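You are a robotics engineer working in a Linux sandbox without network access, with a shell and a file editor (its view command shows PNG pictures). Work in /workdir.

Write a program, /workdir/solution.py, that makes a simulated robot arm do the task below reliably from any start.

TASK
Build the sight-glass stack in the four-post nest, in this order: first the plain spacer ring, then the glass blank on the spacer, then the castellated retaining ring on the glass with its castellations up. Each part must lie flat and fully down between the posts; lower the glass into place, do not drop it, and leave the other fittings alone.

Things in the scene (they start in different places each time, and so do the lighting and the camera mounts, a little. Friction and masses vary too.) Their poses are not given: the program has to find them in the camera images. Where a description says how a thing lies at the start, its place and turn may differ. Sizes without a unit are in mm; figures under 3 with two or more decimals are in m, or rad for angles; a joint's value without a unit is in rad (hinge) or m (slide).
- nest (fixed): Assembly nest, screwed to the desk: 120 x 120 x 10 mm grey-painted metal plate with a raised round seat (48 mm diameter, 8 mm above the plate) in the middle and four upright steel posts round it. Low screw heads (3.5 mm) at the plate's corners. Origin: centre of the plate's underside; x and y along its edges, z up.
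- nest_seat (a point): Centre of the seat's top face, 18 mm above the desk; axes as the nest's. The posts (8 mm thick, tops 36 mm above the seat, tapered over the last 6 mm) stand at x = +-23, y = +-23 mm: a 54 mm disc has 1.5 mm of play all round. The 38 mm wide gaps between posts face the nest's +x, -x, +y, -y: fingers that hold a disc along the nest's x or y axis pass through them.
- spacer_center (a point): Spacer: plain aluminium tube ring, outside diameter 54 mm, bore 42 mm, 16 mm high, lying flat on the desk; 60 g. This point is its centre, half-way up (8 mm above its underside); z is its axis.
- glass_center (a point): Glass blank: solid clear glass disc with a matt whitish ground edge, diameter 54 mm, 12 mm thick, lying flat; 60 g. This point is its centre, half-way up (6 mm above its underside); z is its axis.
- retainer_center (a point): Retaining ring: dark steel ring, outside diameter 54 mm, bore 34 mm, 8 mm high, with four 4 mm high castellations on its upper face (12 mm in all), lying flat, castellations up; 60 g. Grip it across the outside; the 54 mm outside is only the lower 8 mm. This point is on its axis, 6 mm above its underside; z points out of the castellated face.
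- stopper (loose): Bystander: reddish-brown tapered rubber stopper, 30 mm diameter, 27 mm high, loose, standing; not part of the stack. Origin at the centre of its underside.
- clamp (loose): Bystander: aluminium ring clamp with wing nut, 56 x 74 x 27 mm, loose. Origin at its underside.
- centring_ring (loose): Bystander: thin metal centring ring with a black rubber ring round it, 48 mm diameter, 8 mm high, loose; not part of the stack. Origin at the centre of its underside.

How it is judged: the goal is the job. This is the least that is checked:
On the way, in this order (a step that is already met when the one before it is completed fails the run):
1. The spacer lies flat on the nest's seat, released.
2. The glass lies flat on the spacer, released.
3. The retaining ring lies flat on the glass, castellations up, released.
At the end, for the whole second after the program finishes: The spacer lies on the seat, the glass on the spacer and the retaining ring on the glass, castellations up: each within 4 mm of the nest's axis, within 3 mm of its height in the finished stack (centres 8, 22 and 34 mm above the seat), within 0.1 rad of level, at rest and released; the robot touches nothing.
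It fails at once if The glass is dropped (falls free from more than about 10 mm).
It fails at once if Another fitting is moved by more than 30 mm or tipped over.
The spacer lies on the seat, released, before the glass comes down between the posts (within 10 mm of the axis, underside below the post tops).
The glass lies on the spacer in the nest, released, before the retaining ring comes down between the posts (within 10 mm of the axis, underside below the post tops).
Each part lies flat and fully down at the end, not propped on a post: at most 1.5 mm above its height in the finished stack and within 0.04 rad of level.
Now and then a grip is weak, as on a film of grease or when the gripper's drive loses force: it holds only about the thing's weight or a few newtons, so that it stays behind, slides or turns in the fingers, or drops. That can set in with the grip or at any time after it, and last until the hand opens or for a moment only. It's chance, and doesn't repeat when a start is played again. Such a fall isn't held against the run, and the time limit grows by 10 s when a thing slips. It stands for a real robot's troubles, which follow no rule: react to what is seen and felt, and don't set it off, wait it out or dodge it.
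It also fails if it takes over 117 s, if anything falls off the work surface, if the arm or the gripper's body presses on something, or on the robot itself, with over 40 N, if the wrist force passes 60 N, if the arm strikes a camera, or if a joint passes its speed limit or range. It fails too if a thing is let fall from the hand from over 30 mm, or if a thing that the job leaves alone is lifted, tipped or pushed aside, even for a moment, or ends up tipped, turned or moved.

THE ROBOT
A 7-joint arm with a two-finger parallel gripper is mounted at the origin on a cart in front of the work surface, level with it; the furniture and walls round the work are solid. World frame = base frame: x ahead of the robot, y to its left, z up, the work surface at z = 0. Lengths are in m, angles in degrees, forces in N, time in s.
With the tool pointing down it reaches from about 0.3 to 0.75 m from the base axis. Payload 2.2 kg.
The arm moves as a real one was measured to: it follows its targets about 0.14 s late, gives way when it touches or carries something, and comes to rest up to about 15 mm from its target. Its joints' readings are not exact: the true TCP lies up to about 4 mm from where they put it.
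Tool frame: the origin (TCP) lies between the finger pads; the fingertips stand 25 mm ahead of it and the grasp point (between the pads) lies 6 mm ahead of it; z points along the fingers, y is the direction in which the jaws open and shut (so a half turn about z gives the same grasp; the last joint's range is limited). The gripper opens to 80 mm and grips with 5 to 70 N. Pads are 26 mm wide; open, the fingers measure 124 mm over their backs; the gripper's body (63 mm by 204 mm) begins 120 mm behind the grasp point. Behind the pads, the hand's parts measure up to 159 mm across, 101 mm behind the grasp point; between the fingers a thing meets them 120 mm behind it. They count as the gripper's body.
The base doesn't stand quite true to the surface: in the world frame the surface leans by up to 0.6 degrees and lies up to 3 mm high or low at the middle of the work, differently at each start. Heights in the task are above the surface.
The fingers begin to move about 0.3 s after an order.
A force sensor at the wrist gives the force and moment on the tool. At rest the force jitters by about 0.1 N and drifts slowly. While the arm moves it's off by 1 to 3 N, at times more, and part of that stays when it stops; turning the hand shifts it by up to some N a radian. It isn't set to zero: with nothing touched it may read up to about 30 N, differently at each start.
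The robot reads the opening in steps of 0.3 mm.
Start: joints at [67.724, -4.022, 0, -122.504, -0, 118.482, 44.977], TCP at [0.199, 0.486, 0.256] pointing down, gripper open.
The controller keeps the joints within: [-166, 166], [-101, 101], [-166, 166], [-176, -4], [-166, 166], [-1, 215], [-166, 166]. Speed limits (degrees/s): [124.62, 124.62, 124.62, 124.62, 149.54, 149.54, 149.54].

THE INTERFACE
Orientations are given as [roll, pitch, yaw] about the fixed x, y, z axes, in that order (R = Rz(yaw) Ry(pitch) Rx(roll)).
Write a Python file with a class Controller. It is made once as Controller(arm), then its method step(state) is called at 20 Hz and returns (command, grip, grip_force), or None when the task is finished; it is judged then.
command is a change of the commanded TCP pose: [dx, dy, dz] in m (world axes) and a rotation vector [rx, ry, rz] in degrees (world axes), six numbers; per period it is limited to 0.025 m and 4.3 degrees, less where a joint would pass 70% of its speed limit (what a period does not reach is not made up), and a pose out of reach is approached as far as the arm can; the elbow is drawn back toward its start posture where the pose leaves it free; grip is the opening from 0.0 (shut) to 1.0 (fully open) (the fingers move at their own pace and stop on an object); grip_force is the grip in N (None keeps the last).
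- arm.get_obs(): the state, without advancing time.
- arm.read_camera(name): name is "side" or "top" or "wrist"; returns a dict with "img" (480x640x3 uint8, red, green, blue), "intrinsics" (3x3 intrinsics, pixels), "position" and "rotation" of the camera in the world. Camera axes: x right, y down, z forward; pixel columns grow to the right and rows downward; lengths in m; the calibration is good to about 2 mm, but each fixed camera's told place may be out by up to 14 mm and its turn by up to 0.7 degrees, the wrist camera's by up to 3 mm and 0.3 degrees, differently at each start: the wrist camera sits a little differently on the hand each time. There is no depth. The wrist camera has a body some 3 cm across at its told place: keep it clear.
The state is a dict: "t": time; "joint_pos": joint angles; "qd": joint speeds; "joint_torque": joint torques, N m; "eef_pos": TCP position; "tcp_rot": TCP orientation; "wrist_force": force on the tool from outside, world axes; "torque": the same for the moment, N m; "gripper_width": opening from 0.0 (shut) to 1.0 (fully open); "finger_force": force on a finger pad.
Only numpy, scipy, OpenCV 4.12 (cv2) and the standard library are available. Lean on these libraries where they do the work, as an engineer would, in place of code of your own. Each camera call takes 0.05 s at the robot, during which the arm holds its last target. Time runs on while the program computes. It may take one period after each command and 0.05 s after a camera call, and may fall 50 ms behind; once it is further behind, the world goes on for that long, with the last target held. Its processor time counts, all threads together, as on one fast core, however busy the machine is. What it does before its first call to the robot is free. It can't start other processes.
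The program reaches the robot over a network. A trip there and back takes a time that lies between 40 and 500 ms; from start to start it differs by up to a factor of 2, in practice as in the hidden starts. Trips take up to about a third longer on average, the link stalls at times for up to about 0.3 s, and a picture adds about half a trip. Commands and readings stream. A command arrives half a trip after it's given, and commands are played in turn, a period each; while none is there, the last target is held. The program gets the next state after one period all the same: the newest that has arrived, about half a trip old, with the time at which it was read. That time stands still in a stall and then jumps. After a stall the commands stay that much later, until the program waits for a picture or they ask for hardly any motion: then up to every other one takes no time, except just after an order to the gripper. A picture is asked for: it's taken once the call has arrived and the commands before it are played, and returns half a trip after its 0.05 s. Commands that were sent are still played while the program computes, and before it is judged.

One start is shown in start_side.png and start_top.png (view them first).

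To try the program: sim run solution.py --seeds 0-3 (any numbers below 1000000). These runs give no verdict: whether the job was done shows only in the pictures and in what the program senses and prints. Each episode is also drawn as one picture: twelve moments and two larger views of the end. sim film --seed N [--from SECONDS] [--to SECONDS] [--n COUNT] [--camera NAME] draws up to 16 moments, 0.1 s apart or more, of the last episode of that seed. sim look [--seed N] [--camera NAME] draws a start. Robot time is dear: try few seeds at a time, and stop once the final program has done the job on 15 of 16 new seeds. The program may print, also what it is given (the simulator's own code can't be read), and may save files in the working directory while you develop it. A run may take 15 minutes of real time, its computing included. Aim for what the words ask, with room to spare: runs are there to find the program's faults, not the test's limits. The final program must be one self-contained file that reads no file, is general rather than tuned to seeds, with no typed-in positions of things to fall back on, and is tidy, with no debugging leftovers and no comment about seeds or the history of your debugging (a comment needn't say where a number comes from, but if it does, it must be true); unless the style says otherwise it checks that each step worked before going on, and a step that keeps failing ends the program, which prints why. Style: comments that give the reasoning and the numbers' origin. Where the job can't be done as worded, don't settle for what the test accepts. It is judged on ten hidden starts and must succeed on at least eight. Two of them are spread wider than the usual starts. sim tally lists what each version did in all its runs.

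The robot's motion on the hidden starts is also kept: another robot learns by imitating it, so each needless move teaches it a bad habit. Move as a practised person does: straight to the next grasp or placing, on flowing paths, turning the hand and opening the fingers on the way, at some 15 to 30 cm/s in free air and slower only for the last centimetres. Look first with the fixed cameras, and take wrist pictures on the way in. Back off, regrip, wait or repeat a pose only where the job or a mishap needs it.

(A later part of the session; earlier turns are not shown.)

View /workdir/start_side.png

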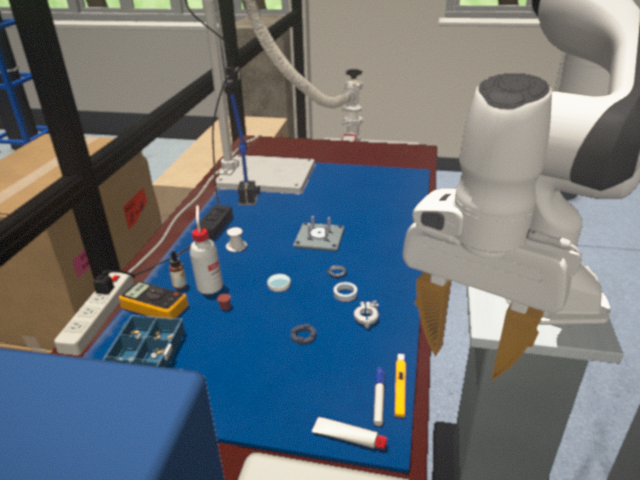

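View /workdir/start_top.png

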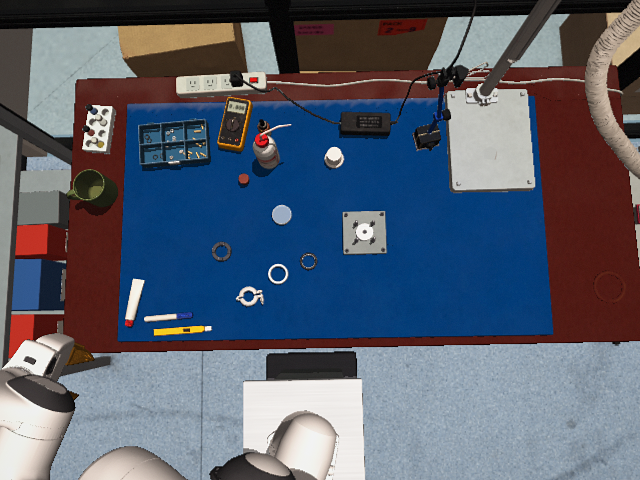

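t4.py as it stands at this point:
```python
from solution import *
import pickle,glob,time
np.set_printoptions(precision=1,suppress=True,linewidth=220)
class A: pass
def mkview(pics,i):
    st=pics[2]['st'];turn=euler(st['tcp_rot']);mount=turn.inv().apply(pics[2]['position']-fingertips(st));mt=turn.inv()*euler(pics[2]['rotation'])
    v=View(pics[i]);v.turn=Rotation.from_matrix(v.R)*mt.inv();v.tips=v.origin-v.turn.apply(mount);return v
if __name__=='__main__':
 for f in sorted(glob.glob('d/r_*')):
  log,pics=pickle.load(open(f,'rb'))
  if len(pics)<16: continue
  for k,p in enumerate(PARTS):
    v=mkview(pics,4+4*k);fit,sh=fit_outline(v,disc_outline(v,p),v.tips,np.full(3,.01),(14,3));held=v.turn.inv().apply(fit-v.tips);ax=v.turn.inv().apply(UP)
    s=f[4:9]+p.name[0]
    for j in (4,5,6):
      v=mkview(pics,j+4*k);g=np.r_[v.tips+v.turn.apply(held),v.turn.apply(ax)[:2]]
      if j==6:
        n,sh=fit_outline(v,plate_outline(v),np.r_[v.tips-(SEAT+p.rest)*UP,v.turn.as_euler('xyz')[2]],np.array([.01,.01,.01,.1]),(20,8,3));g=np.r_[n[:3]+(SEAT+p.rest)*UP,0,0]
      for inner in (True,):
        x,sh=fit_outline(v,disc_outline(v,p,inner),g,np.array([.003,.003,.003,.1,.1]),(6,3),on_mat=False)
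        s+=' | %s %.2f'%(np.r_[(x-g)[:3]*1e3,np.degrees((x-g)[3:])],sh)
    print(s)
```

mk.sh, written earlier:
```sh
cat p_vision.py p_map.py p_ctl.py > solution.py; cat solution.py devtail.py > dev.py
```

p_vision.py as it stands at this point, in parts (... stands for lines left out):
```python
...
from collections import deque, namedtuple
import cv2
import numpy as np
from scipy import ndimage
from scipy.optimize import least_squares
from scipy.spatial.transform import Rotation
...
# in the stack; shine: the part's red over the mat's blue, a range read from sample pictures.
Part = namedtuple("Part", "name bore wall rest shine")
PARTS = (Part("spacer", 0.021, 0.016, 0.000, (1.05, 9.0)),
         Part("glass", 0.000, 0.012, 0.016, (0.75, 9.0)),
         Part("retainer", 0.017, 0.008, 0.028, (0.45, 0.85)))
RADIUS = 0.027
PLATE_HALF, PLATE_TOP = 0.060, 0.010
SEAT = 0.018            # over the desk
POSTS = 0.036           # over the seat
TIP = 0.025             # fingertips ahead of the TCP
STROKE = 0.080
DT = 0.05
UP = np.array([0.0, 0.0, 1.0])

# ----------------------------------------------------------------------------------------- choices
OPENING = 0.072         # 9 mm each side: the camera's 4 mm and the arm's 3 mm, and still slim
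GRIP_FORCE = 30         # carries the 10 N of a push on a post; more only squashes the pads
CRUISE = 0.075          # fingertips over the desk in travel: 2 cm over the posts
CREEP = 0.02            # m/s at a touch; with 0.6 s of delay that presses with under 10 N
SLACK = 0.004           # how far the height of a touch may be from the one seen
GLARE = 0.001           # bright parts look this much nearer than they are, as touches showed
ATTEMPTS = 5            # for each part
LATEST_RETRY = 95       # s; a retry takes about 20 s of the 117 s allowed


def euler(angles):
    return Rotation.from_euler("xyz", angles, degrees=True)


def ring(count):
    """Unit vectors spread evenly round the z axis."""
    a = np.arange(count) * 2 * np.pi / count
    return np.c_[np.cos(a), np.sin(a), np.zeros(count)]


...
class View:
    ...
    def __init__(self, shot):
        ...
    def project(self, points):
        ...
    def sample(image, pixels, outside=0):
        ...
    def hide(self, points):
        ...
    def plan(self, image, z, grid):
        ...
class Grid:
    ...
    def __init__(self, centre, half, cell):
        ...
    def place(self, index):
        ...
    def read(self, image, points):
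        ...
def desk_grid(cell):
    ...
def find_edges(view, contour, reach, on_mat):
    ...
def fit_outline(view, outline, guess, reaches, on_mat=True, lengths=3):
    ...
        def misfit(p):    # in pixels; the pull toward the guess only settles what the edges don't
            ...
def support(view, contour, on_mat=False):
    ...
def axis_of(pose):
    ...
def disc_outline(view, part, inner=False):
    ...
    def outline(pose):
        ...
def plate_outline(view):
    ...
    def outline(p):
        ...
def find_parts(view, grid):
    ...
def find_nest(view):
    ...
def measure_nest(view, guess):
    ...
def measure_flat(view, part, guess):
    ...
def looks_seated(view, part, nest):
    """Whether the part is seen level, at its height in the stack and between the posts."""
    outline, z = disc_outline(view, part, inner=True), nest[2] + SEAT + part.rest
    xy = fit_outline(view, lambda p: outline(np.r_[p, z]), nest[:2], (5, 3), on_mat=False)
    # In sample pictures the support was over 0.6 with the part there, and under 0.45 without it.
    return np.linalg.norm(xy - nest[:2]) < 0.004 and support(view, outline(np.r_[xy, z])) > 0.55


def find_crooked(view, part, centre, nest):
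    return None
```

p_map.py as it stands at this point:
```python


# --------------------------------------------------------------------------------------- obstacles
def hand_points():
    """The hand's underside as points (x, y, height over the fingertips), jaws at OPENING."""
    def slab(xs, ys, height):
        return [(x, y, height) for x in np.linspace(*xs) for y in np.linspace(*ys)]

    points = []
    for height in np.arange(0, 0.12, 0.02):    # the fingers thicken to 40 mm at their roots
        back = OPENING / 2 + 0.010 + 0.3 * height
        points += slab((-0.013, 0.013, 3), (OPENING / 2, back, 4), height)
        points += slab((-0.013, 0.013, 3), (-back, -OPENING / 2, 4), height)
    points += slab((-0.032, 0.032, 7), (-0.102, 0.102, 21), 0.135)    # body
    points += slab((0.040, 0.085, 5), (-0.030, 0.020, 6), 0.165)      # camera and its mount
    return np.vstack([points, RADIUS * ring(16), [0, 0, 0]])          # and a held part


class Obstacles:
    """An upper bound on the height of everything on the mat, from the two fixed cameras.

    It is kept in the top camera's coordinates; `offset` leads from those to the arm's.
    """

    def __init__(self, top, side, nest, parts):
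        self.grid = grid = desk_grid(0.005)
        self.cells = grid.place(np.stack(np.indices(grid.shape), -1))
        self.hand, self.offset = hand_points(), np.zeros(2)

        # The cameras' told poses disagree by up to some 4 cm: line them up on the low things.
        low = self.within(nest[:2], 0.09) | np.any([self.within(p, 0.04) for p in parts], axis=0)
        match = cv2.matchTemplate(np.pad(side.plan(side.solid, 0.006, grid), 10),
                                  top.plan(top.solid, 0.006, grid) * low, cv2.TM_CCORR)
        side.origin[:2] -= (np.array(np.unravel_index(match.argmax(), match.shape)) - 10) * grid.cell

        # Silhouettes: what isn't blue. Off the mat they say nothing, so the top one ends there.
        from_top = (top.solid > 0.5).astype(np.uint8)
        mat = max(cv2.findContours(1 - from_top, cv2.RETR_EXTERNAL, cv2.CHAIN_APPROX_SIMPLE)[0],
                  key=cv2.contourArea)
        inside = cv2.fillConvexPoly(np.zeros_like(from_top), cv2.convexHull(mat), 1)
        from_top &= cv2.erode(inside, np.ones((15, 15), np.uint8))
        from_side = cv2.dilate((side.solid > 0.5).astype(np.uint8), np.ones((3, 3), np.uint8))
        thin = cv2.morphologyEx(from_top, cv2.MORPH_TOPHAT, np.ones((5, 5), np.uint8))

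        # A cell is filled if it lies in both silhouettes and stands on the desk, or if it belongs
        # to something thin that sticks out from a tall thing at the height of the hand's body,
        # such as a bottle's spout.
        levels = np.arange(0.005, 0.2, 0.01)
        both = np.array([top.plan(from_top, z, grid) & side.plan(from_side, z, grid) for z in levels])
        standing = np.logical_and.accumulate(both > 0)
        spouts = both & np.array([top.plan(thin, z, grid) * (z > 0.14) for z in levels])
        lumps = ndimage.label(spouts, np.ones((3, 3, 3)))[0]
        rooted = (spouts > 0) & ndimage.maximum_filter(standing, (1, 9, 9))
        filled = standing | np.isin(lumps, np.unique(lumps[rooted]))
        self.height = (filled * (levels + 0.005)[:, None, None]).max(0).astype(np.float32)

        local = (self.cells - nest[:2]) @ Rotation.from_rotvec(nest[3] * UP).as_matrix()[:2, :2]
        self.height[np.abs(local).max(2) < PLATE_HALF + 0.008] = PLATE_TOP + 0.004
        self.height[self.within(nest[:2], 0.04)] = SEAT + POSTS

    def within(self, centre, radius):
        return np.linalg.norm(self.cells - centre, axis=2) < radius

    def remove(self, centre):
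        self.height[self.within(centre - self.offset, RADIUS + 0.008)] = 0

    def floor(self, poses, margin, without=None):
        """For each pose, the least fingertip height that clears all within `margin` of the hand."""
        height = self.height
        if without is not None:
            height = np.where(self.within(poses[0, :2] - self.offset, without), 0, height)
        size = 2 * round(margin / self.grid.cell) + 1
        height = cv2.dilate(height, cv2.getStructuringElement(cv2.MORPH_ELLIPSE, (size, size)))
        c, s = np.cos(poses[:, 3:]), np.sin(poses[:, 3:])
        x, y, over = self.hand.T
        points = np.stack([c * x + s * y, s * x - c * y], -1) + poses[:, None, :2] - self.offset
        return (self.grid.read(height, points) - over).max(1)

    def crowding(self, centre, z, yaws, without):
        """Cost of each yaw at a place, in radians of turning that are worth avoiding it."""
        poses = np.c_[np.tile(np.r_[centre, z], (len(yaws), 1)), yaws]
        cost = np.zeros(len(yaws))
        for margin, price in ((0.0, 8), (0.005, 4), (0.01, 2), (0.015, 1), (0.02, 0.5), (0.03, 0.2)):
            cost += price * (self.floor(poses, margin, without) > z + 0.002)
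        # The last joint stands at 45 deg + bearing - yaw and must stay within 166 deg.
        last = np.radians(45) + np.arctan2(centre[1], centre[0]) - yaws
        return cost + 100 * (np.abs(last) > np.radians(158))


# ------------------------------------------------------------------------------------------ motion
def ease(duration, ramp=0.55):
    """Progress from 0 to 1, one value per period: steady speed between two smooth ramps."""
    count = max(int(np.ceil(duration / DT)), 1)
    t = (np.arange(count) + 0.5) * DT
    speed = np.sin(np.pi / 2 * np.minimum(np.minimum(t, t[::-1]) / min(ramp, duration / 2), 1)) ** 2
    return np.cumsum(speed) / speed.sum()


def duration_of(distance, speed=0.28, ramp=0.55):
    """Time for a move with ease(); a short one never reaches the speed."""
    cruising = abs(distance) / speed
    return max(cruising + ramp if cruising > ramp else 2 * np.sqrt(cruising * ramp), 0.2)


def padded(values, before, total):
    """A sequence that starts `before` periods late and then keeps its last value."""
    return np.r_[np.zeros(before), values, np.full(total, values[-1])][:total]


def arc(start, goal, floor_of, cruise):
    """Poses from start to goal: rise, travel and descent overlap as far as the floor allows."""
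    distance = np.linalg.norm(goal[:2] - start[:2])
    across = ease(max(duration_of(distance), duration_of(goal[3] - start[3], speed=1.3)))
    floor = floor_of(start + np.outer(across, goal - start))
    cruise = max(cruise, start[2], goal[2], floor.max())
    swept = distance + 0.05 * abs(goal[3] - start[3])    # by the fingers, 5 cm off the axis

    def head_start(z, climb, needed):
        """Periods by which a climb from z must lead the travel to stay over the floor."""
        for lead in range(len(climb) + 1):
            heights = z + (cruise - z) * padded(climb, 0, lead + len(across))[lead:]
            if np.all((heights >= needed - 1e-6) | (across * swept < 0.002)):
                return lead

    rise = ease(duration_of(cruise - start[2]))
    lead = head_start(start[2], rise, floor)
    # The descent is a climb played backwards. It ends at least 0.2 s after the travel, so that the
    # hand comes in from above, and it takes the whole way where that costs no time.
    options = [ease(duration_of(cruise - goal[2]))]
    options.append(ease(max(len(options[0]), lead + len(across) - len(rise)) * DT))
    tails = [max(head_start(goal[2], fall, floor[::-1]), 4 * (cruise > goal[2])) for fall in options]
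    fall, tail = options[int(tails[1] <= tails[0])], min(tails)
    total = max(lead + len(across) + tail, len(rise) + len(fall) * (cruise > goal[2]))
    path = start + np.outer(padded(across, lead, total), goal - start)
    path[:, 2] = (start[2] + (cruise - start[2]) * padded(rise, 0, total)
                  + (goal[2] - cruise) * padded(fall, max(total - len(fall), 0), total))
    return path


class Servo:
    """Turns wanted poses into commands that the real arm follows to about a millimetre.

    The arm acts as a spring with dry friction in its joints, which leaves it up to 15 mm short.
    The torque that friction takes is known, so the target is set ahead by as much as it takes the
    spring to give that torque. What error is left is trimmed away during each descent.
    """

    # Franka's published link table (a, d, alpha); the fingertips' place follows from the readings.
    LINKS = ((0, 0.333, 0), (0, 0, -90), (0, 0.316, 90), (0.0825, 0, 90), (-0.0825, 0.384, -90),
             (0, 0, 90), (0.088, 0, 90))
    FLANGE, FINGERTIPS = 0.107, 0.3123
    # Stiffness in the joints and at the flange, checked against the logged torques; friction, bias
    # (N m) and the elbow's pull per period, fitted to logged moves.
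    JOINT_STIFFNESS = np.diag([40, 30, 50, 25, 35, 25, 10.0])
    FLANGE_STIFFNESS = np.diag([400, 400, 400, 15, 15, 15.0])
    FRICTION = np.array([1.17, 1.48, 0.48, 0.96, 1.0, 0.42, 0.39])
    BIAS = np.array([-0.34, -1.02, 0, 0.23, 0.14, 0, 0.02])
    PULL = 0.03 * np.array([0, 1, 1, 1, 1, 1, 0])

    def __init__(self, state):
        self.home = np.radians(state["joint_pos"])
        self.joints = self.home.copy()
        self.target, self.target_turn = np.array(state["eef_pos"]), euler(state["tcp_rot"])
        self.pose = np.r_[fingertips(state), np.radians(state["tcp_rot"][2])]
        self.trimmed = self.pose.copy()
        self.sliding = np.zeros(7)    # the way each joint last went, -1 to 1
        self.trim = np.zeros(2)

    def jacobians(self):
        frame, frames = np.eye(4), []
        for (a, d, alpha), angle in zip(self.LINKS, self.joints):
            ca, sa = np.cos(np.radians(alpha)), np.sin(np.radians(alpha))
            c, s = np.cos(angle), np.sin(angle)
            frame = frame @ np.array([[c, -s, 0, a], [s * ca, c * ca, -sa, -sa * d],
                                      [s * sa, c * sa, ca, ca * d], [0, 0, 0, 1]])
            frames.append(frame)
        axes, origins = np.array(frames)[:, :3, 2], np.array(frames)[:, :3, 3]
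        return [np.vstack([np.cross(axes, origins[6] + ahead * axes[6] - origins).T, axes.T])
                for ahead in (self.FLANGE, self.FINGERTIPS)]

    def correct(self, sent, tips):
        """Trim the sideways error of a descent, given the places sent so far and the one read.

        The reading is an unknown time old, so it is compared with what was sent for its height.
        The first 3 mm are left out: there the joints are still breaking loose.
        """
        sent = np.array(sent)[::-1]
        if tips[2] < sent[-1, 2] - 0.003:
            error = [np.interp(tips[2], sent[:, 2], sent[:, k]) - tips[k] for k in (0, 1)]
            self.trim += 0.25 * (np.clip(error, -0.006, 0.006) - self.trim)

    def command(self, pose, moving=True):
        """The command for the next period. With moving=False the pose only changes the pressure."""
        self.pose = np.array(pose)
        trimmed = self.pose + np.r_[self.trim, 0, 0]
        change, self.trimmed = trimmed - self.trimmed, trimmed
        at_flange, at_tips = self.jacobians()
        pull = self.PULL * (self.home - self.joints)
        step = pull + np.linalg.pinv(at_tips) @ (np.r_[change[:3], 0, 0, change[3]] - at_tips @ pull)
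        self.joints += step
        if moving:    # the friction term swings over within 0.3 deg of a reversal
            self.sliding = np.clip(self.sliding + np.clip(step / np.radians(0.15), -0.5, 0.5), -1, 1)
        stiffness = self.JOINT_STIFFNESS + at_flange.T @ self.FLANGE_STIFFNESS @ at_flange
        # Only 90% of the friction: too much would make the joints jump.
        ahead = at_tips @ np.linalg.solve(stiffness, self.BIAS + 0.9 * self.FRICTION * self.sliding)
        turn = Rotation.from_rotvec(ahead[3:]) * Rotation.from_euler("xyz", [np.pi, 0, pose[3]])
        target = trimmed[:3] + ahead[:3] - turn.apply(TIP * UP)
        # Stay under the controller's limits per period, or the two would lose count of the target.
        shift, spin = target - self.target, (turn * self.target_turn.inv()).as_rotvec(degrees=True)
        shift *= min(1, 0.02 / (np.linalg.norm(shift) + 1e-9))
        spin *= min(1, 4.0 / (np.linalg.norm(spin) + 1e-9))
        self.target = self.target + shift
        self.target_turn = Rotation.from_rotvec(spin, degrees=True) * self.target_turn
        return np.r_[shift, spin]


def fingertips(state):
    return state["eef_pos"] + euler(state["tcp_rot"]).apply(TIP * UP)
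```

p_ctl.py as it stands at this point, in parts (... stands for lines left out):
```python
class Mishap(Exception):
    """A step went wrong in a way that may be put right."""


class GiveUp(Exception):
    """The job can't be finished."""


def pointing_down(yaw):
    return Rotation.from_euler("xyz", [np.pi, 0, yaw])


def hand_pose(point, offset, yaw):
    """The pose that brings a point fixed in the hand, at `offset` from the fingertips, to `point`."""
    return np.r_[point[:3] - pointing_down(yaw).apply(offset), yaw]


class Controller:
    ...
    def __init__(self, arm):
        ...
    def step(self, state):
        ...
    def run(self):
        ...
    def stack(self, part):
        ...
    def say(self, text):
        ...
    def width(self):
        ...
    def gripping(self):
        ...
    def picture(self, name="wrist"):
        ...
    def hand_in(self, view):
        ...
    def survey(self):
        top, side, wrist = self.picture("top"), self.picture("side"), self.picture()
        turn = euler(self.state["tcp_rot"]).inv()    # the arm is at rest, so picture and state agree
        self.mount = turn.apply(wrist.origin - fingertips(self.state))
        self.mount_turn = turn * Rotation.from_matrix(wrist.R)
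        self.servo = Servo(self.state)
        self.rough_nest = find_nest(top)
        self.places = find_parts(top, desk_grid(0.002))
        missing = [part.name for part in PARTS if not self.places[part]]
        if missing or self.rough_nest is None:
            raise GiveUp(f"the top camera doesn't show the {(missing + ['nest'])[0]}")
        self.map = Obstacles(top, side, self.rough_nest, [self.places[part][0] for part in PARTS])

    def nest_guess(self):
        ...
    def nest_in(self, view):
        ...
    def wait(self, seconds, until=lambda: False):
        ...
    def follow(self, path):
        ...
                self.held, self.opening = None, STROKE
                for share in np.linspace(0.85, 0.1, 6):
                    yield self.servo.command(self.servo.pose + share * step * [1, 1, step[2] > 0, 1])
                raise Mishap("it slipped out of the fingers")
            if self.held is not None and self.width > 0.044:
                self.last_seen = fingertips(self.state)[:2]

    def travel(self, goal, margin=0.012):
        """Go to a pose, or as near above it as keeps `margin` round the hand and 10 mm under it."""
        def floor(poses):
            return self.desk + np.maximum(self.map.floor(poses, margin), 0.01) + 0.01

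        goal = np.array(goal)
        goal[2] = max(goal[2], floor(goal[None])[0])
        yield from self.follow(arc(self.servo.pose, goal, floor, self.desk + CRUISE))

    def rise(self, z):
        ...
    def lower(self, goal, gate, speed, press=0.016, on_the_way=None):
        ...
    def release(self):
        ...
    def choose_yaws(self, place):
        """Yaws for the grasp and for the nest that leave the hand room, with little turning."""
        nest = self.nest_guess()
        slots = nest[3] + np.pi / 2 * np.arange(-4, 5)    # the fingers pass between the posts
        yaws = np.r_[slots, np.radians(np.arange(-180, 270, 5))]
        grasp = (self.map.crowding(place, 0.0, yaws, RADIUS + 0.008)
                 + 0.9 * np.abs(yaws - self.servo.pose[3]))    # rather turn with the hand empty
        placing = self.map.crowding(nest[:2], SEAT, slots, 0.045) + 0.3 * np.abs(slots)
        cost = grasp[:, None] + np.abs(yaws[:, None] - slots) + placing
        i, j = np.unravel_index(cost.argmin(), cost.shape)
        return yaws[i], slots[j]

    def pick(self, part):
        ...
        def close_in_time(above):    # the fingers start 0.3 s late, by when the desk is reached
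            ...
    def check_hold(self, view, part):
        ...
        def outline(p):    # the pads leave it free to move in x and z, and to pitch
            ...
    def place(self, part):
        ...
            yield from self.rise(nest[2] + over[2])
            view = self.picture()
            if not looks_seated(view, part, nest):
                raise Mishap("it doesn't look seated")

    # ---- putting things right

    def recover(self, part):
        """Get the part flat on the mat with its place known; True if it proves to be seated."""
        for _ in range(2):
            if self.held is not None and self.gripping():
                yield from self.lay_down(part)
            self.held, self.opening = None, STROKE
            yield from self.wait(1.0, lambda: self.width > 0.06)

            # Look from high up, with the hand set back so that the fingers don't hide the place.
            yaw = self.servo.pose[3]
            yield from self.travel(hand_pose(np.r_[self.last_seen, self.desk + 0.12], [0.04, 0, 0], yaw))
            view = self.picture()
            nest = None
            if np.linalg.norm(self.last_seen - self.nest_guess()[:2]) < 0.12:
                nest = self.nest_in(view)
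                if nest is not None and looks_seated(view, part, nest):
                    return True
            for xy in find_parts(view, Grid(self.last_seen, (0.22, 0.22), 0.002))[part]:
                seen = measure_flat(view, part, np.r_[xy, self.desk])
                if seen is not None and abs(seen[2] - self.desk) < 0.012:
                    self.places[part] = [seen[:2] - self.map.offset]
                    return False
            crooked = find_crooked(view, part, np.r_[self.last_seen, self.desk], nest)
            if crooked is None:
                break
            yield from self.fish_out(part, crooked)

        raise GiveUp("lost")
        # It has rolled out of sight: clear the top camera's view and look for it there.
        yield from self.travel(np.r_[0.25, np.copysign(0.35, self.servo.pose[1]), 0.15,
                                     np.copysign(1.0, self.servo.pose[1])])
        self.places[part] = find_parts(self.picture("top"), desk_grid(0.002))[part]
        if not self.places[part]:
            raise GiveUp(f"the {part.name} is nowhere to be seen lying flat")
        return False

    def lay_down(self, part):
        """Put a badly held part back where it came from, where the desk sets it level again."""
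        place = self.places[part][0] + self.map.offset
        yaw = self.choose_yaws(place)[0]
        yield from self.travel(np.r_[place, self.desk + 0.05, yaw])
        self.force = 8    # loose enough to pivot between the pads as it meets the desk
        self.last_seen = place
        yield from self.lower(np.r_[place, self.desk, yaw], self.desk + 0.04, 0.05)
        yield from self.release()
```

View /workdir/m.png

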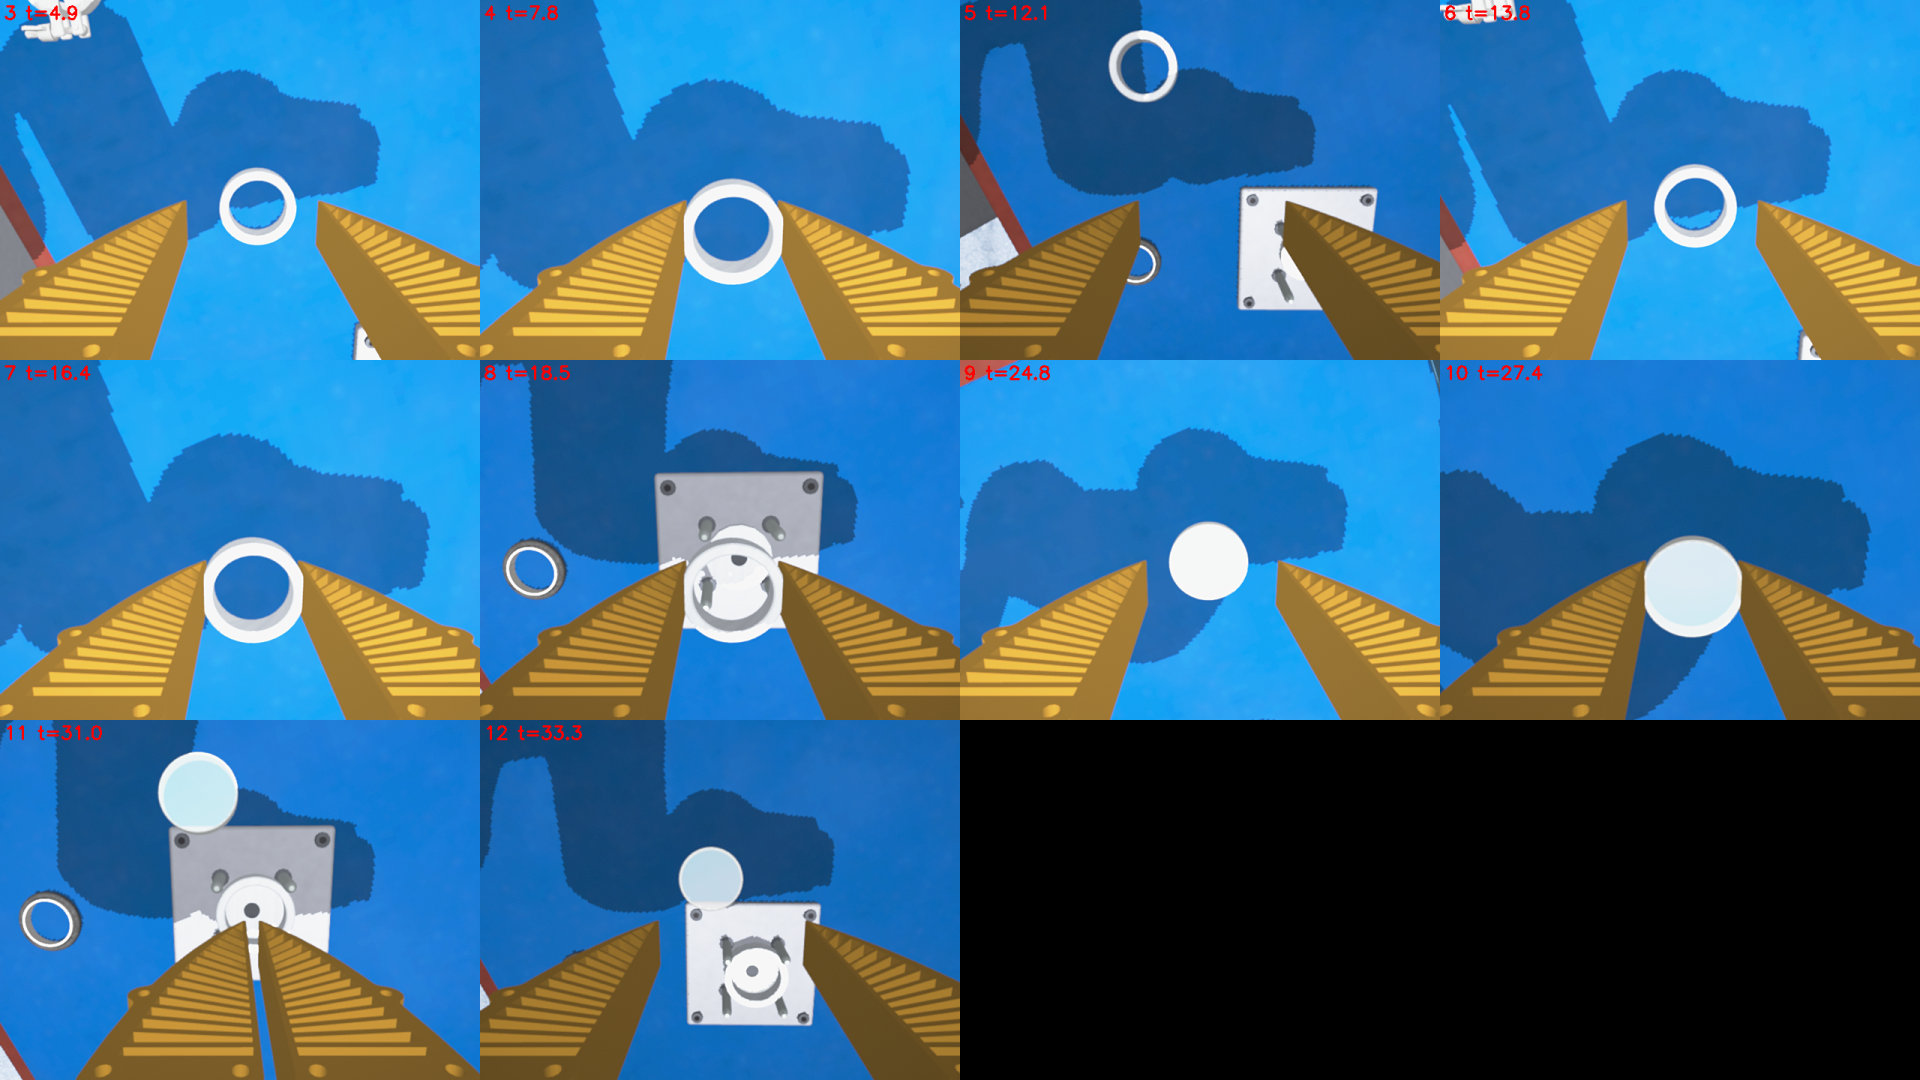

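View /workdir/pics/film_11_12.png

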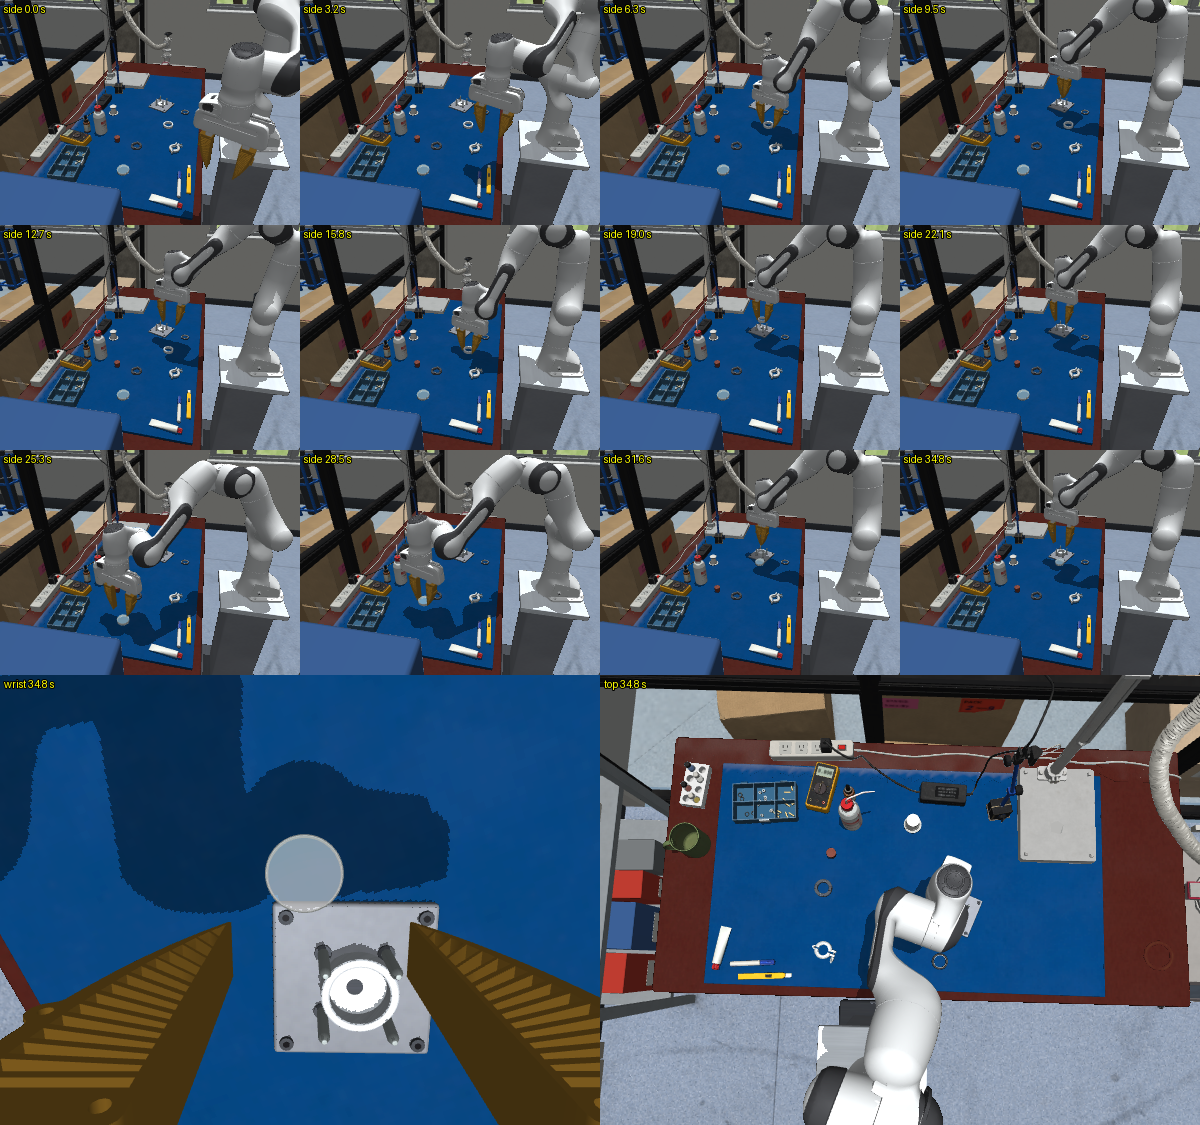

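```bash
cd /workdir; python3 - <<'E'
s=open('p_vision.py').read()
a=s.index("def find_crooked")
s=s[:a]+'''def find_crooked(view, part, centre, allowed):
    """The pose of a part that lies anyhow, on any background, near `centre`; or None.

    Its outline at a range of heights and tilts is slid over the picture's edge directions, and the
    best matches for which allowed(pose) holds are then fitted.
    """
    smooth = cv2.GaussianBlur(view.rgb, (0, 0), 1)
    slope = (cv2.Sobel(smooth, -1, 1, 0) + 1j * cv2.Sobel(smooth, -1, 0, 1)) / 8
    # Squared, a direction is the same for both polarities. Edges over 3 grey levels a pixel all
    # count alike, so that a faint one isn't outvoted by a shadow.
    field = np.sum(slope ** 2, 2) / (np.sum(np.abs(slope) ** 2, 2) + 27) * (1 - view.hidden)
    field = [cv2.pyrDown(np.float32(image)) for image in (field.real, field.imag)]
    shape = disc_outline(view, part)
    leans = np.vstack([[0, 0, 0], 0.35 * ring(8)[:4], 0.8 * ring(12)[:6]])[:, :2]
    matches = []
    for height in (0.008, 0.022, 0.036, 0.050):
        middle = centre + height * UP
        for lean in leans:
            pose = np.r_[middle, lean]
            pose[:3] -= axis_of(pose) * part.wall / 2
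            at, normal = find_edges(view, shape(pose), 1, False)[:2]
            column, row = np.clip(np.round((at - view.project(middle)) / 2).astype(int) + 40, 0, 80).T
            kernel = np.zeros((81, 81), complex)
            np.add.at(kernel, (row, column), (normal @ [1, 1j]) ** 2)
            score = sum(cv2.filter2D(image, -1, weights, borderType=cv2.BORDER_CONSTANT)
                        for image, weights in zip(field, (kernel.real, kernel.imag)))
            for _ in range(3):
                _, peak, _, pixel = cv2.minMaxLoc(score)
                cv2.circle(score, pixel, 8, 0, -1)
                ray = view.R @ np.linalg.solve(view.K, [2 * pixel[0], 2 * pixel[1], 1])
                shift = view.origin + ray * (middle[2] - view.origin[2]) / ray[2] - middle
                if allowed(pose + np.r_[shift, 0, 0]):
                    matches.append((peak, tuple(pose + np.r_[shift, 0, 0])))

    shape, fits = disc_outline(view, part, inner=True), []
    for _, pose in sorted(matches, reverse=True)[:6]:
        for sign in (1, -1):    # the silhouette hardly tells which side is up
            start = np.array(pose) * [1, 1, 1, sign, sign]
            start[:3] += (axis_of(np.array(pose)) - axis_of(start)) * part.wall / 2
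            fit = fit_outline(view, shape, start, (5, 3), on_mat=False)
            if allowed(fit):
                fits.append((support(view, shape(fit)), tuple(fit)))
    score, pose = max(fits, default=(0, None))
    print("DBG crooked", round(score, 2), np.round(pose or 0, 3))
    return np.array(pose) if score > 0.45 else None


def hide_stack(view, part, nest):
    """Blank the round edges under the part's place in the nest, which would pass for its own."""
    contours = [nest[:3] + SEAT * UP + SEAT_RADIUS * ring(72)]
    for below in PARTS[:PARTS.index(part)]:
        outline, z = disc_outline(view, below, inner=True), nest[2] + SEAT + below.rest
        xy = fit_outline(view, lambda p: outline(np.r_[p, z]), nest[:2], (5, 3), on_mat=False)
        contours += np.split(outline(np.r_[xy, z])[0], 2)
    for contour in contours:
        cv2.polylines(view.hidden, [np.round(view.project(contour)).astype(np.int32)], True, 1, 3)
'''
s=s.replace("SEAT = 0.018            # over the desk\nPOSTS = 0.036           # over the seat\n","SEAT, SEAT_RADIUS = 0.018, 0.024    # over the desk\nPOSTS, POST_PITCH = 0.036, 0.023    # over the seat, and from its axis in x and in y\n")
open('p_vision.py','w').write(s)

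s=open('p_map.py').read()
s=s.replace("        from_top &= cv2.erode(inside, np.ones((15, 15), np.uint8))\n","        inside = cv2.erode(inside, np.ones((15, 15), np.uint8))\n        self.mat = top.plan(inside, 0.006, grid) > 0\n        from_top &= inside\n")
s=s.replace('''    def floor(self''','''    def occupied(self, centre):
        """Whether a round thing seen here is one that was here from the start."""
        rim = centre[:2] - self.offset + 0.022 * ring(24)[:, :2]
        return np.mean(self.grid.read(ndimage.maximum_filter(self.height, 3), rim) > 0) > 0.85

    def newcomer(self, top):
        """Where a later top picture shows something on what was bare mat; None if nowhere."""
        new = (top.plan(top.solid, 0.006, self.grid) > 0.5) & self.mat
        lumps = ndimage.label(new & (ndimage.maximum_filter(self.height, 3) == 0), np.ones((3, 3)))[0]
        sizes = np.bincount(lumps.ravel(), minlength=2)[1:]
        if sizes.max() < 10:    # cells; a whole spacer covers 36
            return None
        return self.cells[lumps == 1 + sizes.argmax()].mean(0) + self.offset

    def floor(self''')
s=s.replace('''

# ------------------------------------------------------------------------------------------ motion''','''

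def finger_floor(centre, yaw, nest, stack_top):
    """How low the fingertips can go over the nest, and still shut on a part at `centre`."""
    x, y = np.meshgrid(np.linspace(-0.015, 0.015, 11), np.linspace(RADIUS - 0.002, 0.048, 9))
    swept = np.c_[x.ravel(), y.ravel(), np.zeros(x.size)]
    points = centre + pointing_down(yaw).apply(np.vstack([swept, -swept])) - nest[:3]
    local = np.abs(Rotation.from_rotvec(-nest[3] * UP).apply(points)[:, :2])
    return nest[2] + np.select([np.linalg.norm(local - POST_PITCH, axis=1) < 0.005,
                                np.linalg.norm(local, axis=1) < RADIUS + 0.002,
                                local.max(1) < PLATE_HALF + 0.002],
                               [SEAT + POSTS, stack_top, PLATE_TOP + 0.002]).max()


# ------------------------------------------------------------------------------------------ motion''')
open('p_map.py','w').write(s)

s=open('p_ctl.py').read()
a=s.index("    def recover(")
s=s[:a]+'''    def recover(self, part):
        """Get the part flat on the mat with its place known; True if it proves to be seated."""
        asked_top = False
        for _ in range(4):
            if self.held is not None and self.gripping():
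                yield from self.lay_down(part)
            self.held, self.opening = None, STROKE
            yield from self.wait(1.0, lambda: self.width > 0.06 or self.width < 0.038)

            # Look from high up, with the hand set back so that the fingers don't hide the place.
            spot = np.r_[self.last_seen, self.desk]
            yield from self.travel(hand_pose(spot + 0.13 * UP, [0.03, 0, 0], self.servo.pose[3]))
            view = self.picture()
            near_nest = np.linalg.norm(spot[:2] - self.nest_guess()[:2]) < 0.13
            nest = self.nest_in(view) if near_nest else None
            if nest is not None and looks_seated(view, part, nest):
                return True
            for xy in find_parts(view, Grid(spot[:2], (0.22, 0.22), 0.002))[part]:
                seen = measure_flat(view, part, np.r_[xy, self.desk])
                if seen is not None and abs(seen[2] - self.desk) < 0.012 \\
                        and not self.map.occupied(seen):
                    self.places[part] = [seen[:2] - self.map.offset]
                    return False

            def allowed(pose):
                on_nest = np.linalg.norm(pose[:2] - self.nest_guess()[:2]) < 0.09
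                return -0.012 < pose[2] - self.desk < 0.07 and (on_nest or not self.map.occupied(pose))

            if nest is not None:
                hide_stack(view, part, nest)
            crooked = find_crooked(view, part, spot, allowed)
            if crooked is not None:
                yield from self.fish_out(part, crooked)
            elif asked_top:
                break
            else:    # it has rolled out of sight: clear the top camera's view and look there
                asked_top = True
                yield from self.travel(self.start)
                newcomer = self.map.newcomer(self.picture("top"))
                self.last_seen = self.nest_guess()[:2] if newcomer is None else newcomer
        raise GiveUp(f"the {part.name} can't be found, or can't be laid flat")

    def fish_out(self, part, pose):
        """Take hold of a part that leans on something, as it lies."""
        self.say(f"{part.name}: it lies crooked; taking it out")
        axis, nest = axis_of(pose), self.nest_guess()
        middle = pose[:3] + axis * part.wall / 2
        yaws = nest[3] + np.radians(np.arange(-360, 360, 7.5))
        floors = np.array([finger_floor(middle, yaw, nest, SEAT + part.rest) for yaw in yaws])
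        # The jaws should close along the line it leans about, and reach below its middle.
        askew = np.abs(np.sin(yaws) * axis[0] - np.cos(yaws) * axis[1])
        cost = (4 * askew + 400 * np.maximum(floors - middle[2] + 0.006, 0)
                + 0.5 * np.abs(yaws - self.servo.pose[3])
                + self.map.crowding(middle[:2], 0.0, yaws, None, nest_too=False))
        best = cost.argmin()
        grasp = np.r_[middle[:2], max(floors[best] + 0.002, middle[2] - 0.014)]
        goal = hand_pose(grasp, self.centred if self.centred is not None else [0, 0, 0], yaws[best])
        self.say(f"DBG fish {np.round(1e3*(middle-nest[:3]))} tilt {np.degrees(np.arccos(axis[2])):.0f} floor {1e3*(floors[best]-nest[2]):.0f} askew {askew[best]:.2f} yaw {np.degrees(yaws[best]-nest[3]):.0f}")
        self.last_seen, self.force = middle[:2], GRIP_FORCE
        yield from self.travel(np.r_[goal[:2], middle[2] + 0.045, goal[3]])
        yield from self.lower(goal, middle[2] + 0.025, 0.05, press=0.0)
        self.opening = 0
        yield from self.wait(2.0, lambda: self.state["finger_force"] > GRIP_FORCE / 2)
        yield from self.wait(0.1)
        if not self.gripping():
            raise Mishap("the grasp missed")
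        self.held = np.zeros(3)

    def lay_down(self, part):
        """Put a badly held part back where it came from, where the desk sets it level again."""
        place = self.places[part][0] + self.map.offset
        yaw = self.choose_yaws(place)[0]
        # A tilted part may hang 25 mm under the fingertips.
        yield from self.travel(np.r_[place, self.desk + 0.05, yaw], under=0.03)
        self.force, self.last_seen = 8, place    # loose enough to pivot between the pads
        yield from self.lower(np.r_[place, self.desk, yaw], self.desk + 0.04, 0.05)
        yield from self.release()
'''
s=s.replace('''margin=0.012):
        """Go to a pose, or as near above it as keeps `margin` round the hand and 10 mm under it."""''','''margin=0.012, under=0.01):
        """Go to a pose, or as near above it as leaves room round the hand and under it."""''').replace("margin), 0.01) + 0.01","margin), 0.01) + under")
s=s.replace("        self.servo = Servo(self.state)\n","        self.servo = Servo(self.state)\n        self.start = self.servo.pose.copy()\n")
s=s.replace("self.map.crowding(place, 0.0, yaws, RADIUS + 0.008)","self.map.crowding(place, 0.0, yaws, place, RADIUS + 0.008)")
s=s.replace("self.map.crowding(nest[:2], SEAT, slots, 0.045)","self.map.crowding(nest[:2], SEAT, slots, nest[:2], 0.05)")
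s=s.replace("yaws, None, nest_too=False)","yaws, nest[:2], 0.1)")
a=s.index("def pointing_down");b=s.index("def hand_pose")
pd=s[a:b];s=s[:a]+s[b:]
open('p_ctl.py','w').write(s)
s=open('p_vision.py').read().replace("def ring(count)",pd+"def ring(count)");open('p_vision.py','w').write(s)
s=open('p_map.py').read()
s=s.replace('''    def floor(self, poses, margin, without=None):''','''    def floor(self, poses, margin, height=None):''').replace('''        height = self.height
        if without is not None:
            height = np.where(self.within(poses[0, :2] - self.offset, without), 0, height)
''','''        height = self.height if height is None else height
''')
s=s.replace('''yaws, without):
        """Cost of each yaw at a place, in radians of turning that are worth avoiding it."""
''','''yaws, ignore, radius):
        """Cost of each yaw at a place, in radians of turning that are worth avoiding it.

        What lies within `radius` of `ignore` is what the hand is going for.
        """
        height = np.where(self.within(ignore - self.offset, radius), 0, self.height)
''').replace("margin, without) >","margin, height) >")
s=s.replace('Rotation.from_euler("xyz", [np.pi, 0, pose[3]])','pointing_down(pose[3])')
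open('p_map.py','w').write(s)
E
sh mk.sh; cat > t6.py <<'E'
from t4 import *
import sys
log,pics=pickle.load(open(glob.glob('d/r_*'+sys.argv[1]+'*')[0],'rb'));i=int(sys.argv[2]);p=PARTS[int(sys.argv[3])]
v=mkview(pics,i);N=find_nest(View(pics[0]));n=fit_outline(v,plate_outline(v),N,(50,));n=measure_nest(v,n);print(n)
t=time.time()
if n is not None: print('seated',looks_seated(v,p,n));hide_stack(v,p,n)
c=v.tips+v.turn.apply([.03,0,0]);c[2]=0
x=find_crooked(v,p,c,lambda p:-.012<p[2]<.07);print(time.time()-t)
im=pics[i]['img'][:,:,::-1].copy();im[v.hidden>0]//=2;im=cv2.resize(im,None,fx=2,fy=2)
if x is not None:
  for q in v.project(disc_outline(v,p,True)(x)[0]): cv2.circle(im,tuple((q*2+.5).round().astype(int)),1,(0,0,255),-1)
cv2.imwrite('m2.png',im)
E
python3 t6.py 219504 12 1
```

View /workdir/m2.png

```text
[ 0.5 -0.2  0.  -0.4]
seated False
DBG crooked 0.9 [ 0.5 -0.1  0.  -0.1  0.2]
1.4175028800964355
```

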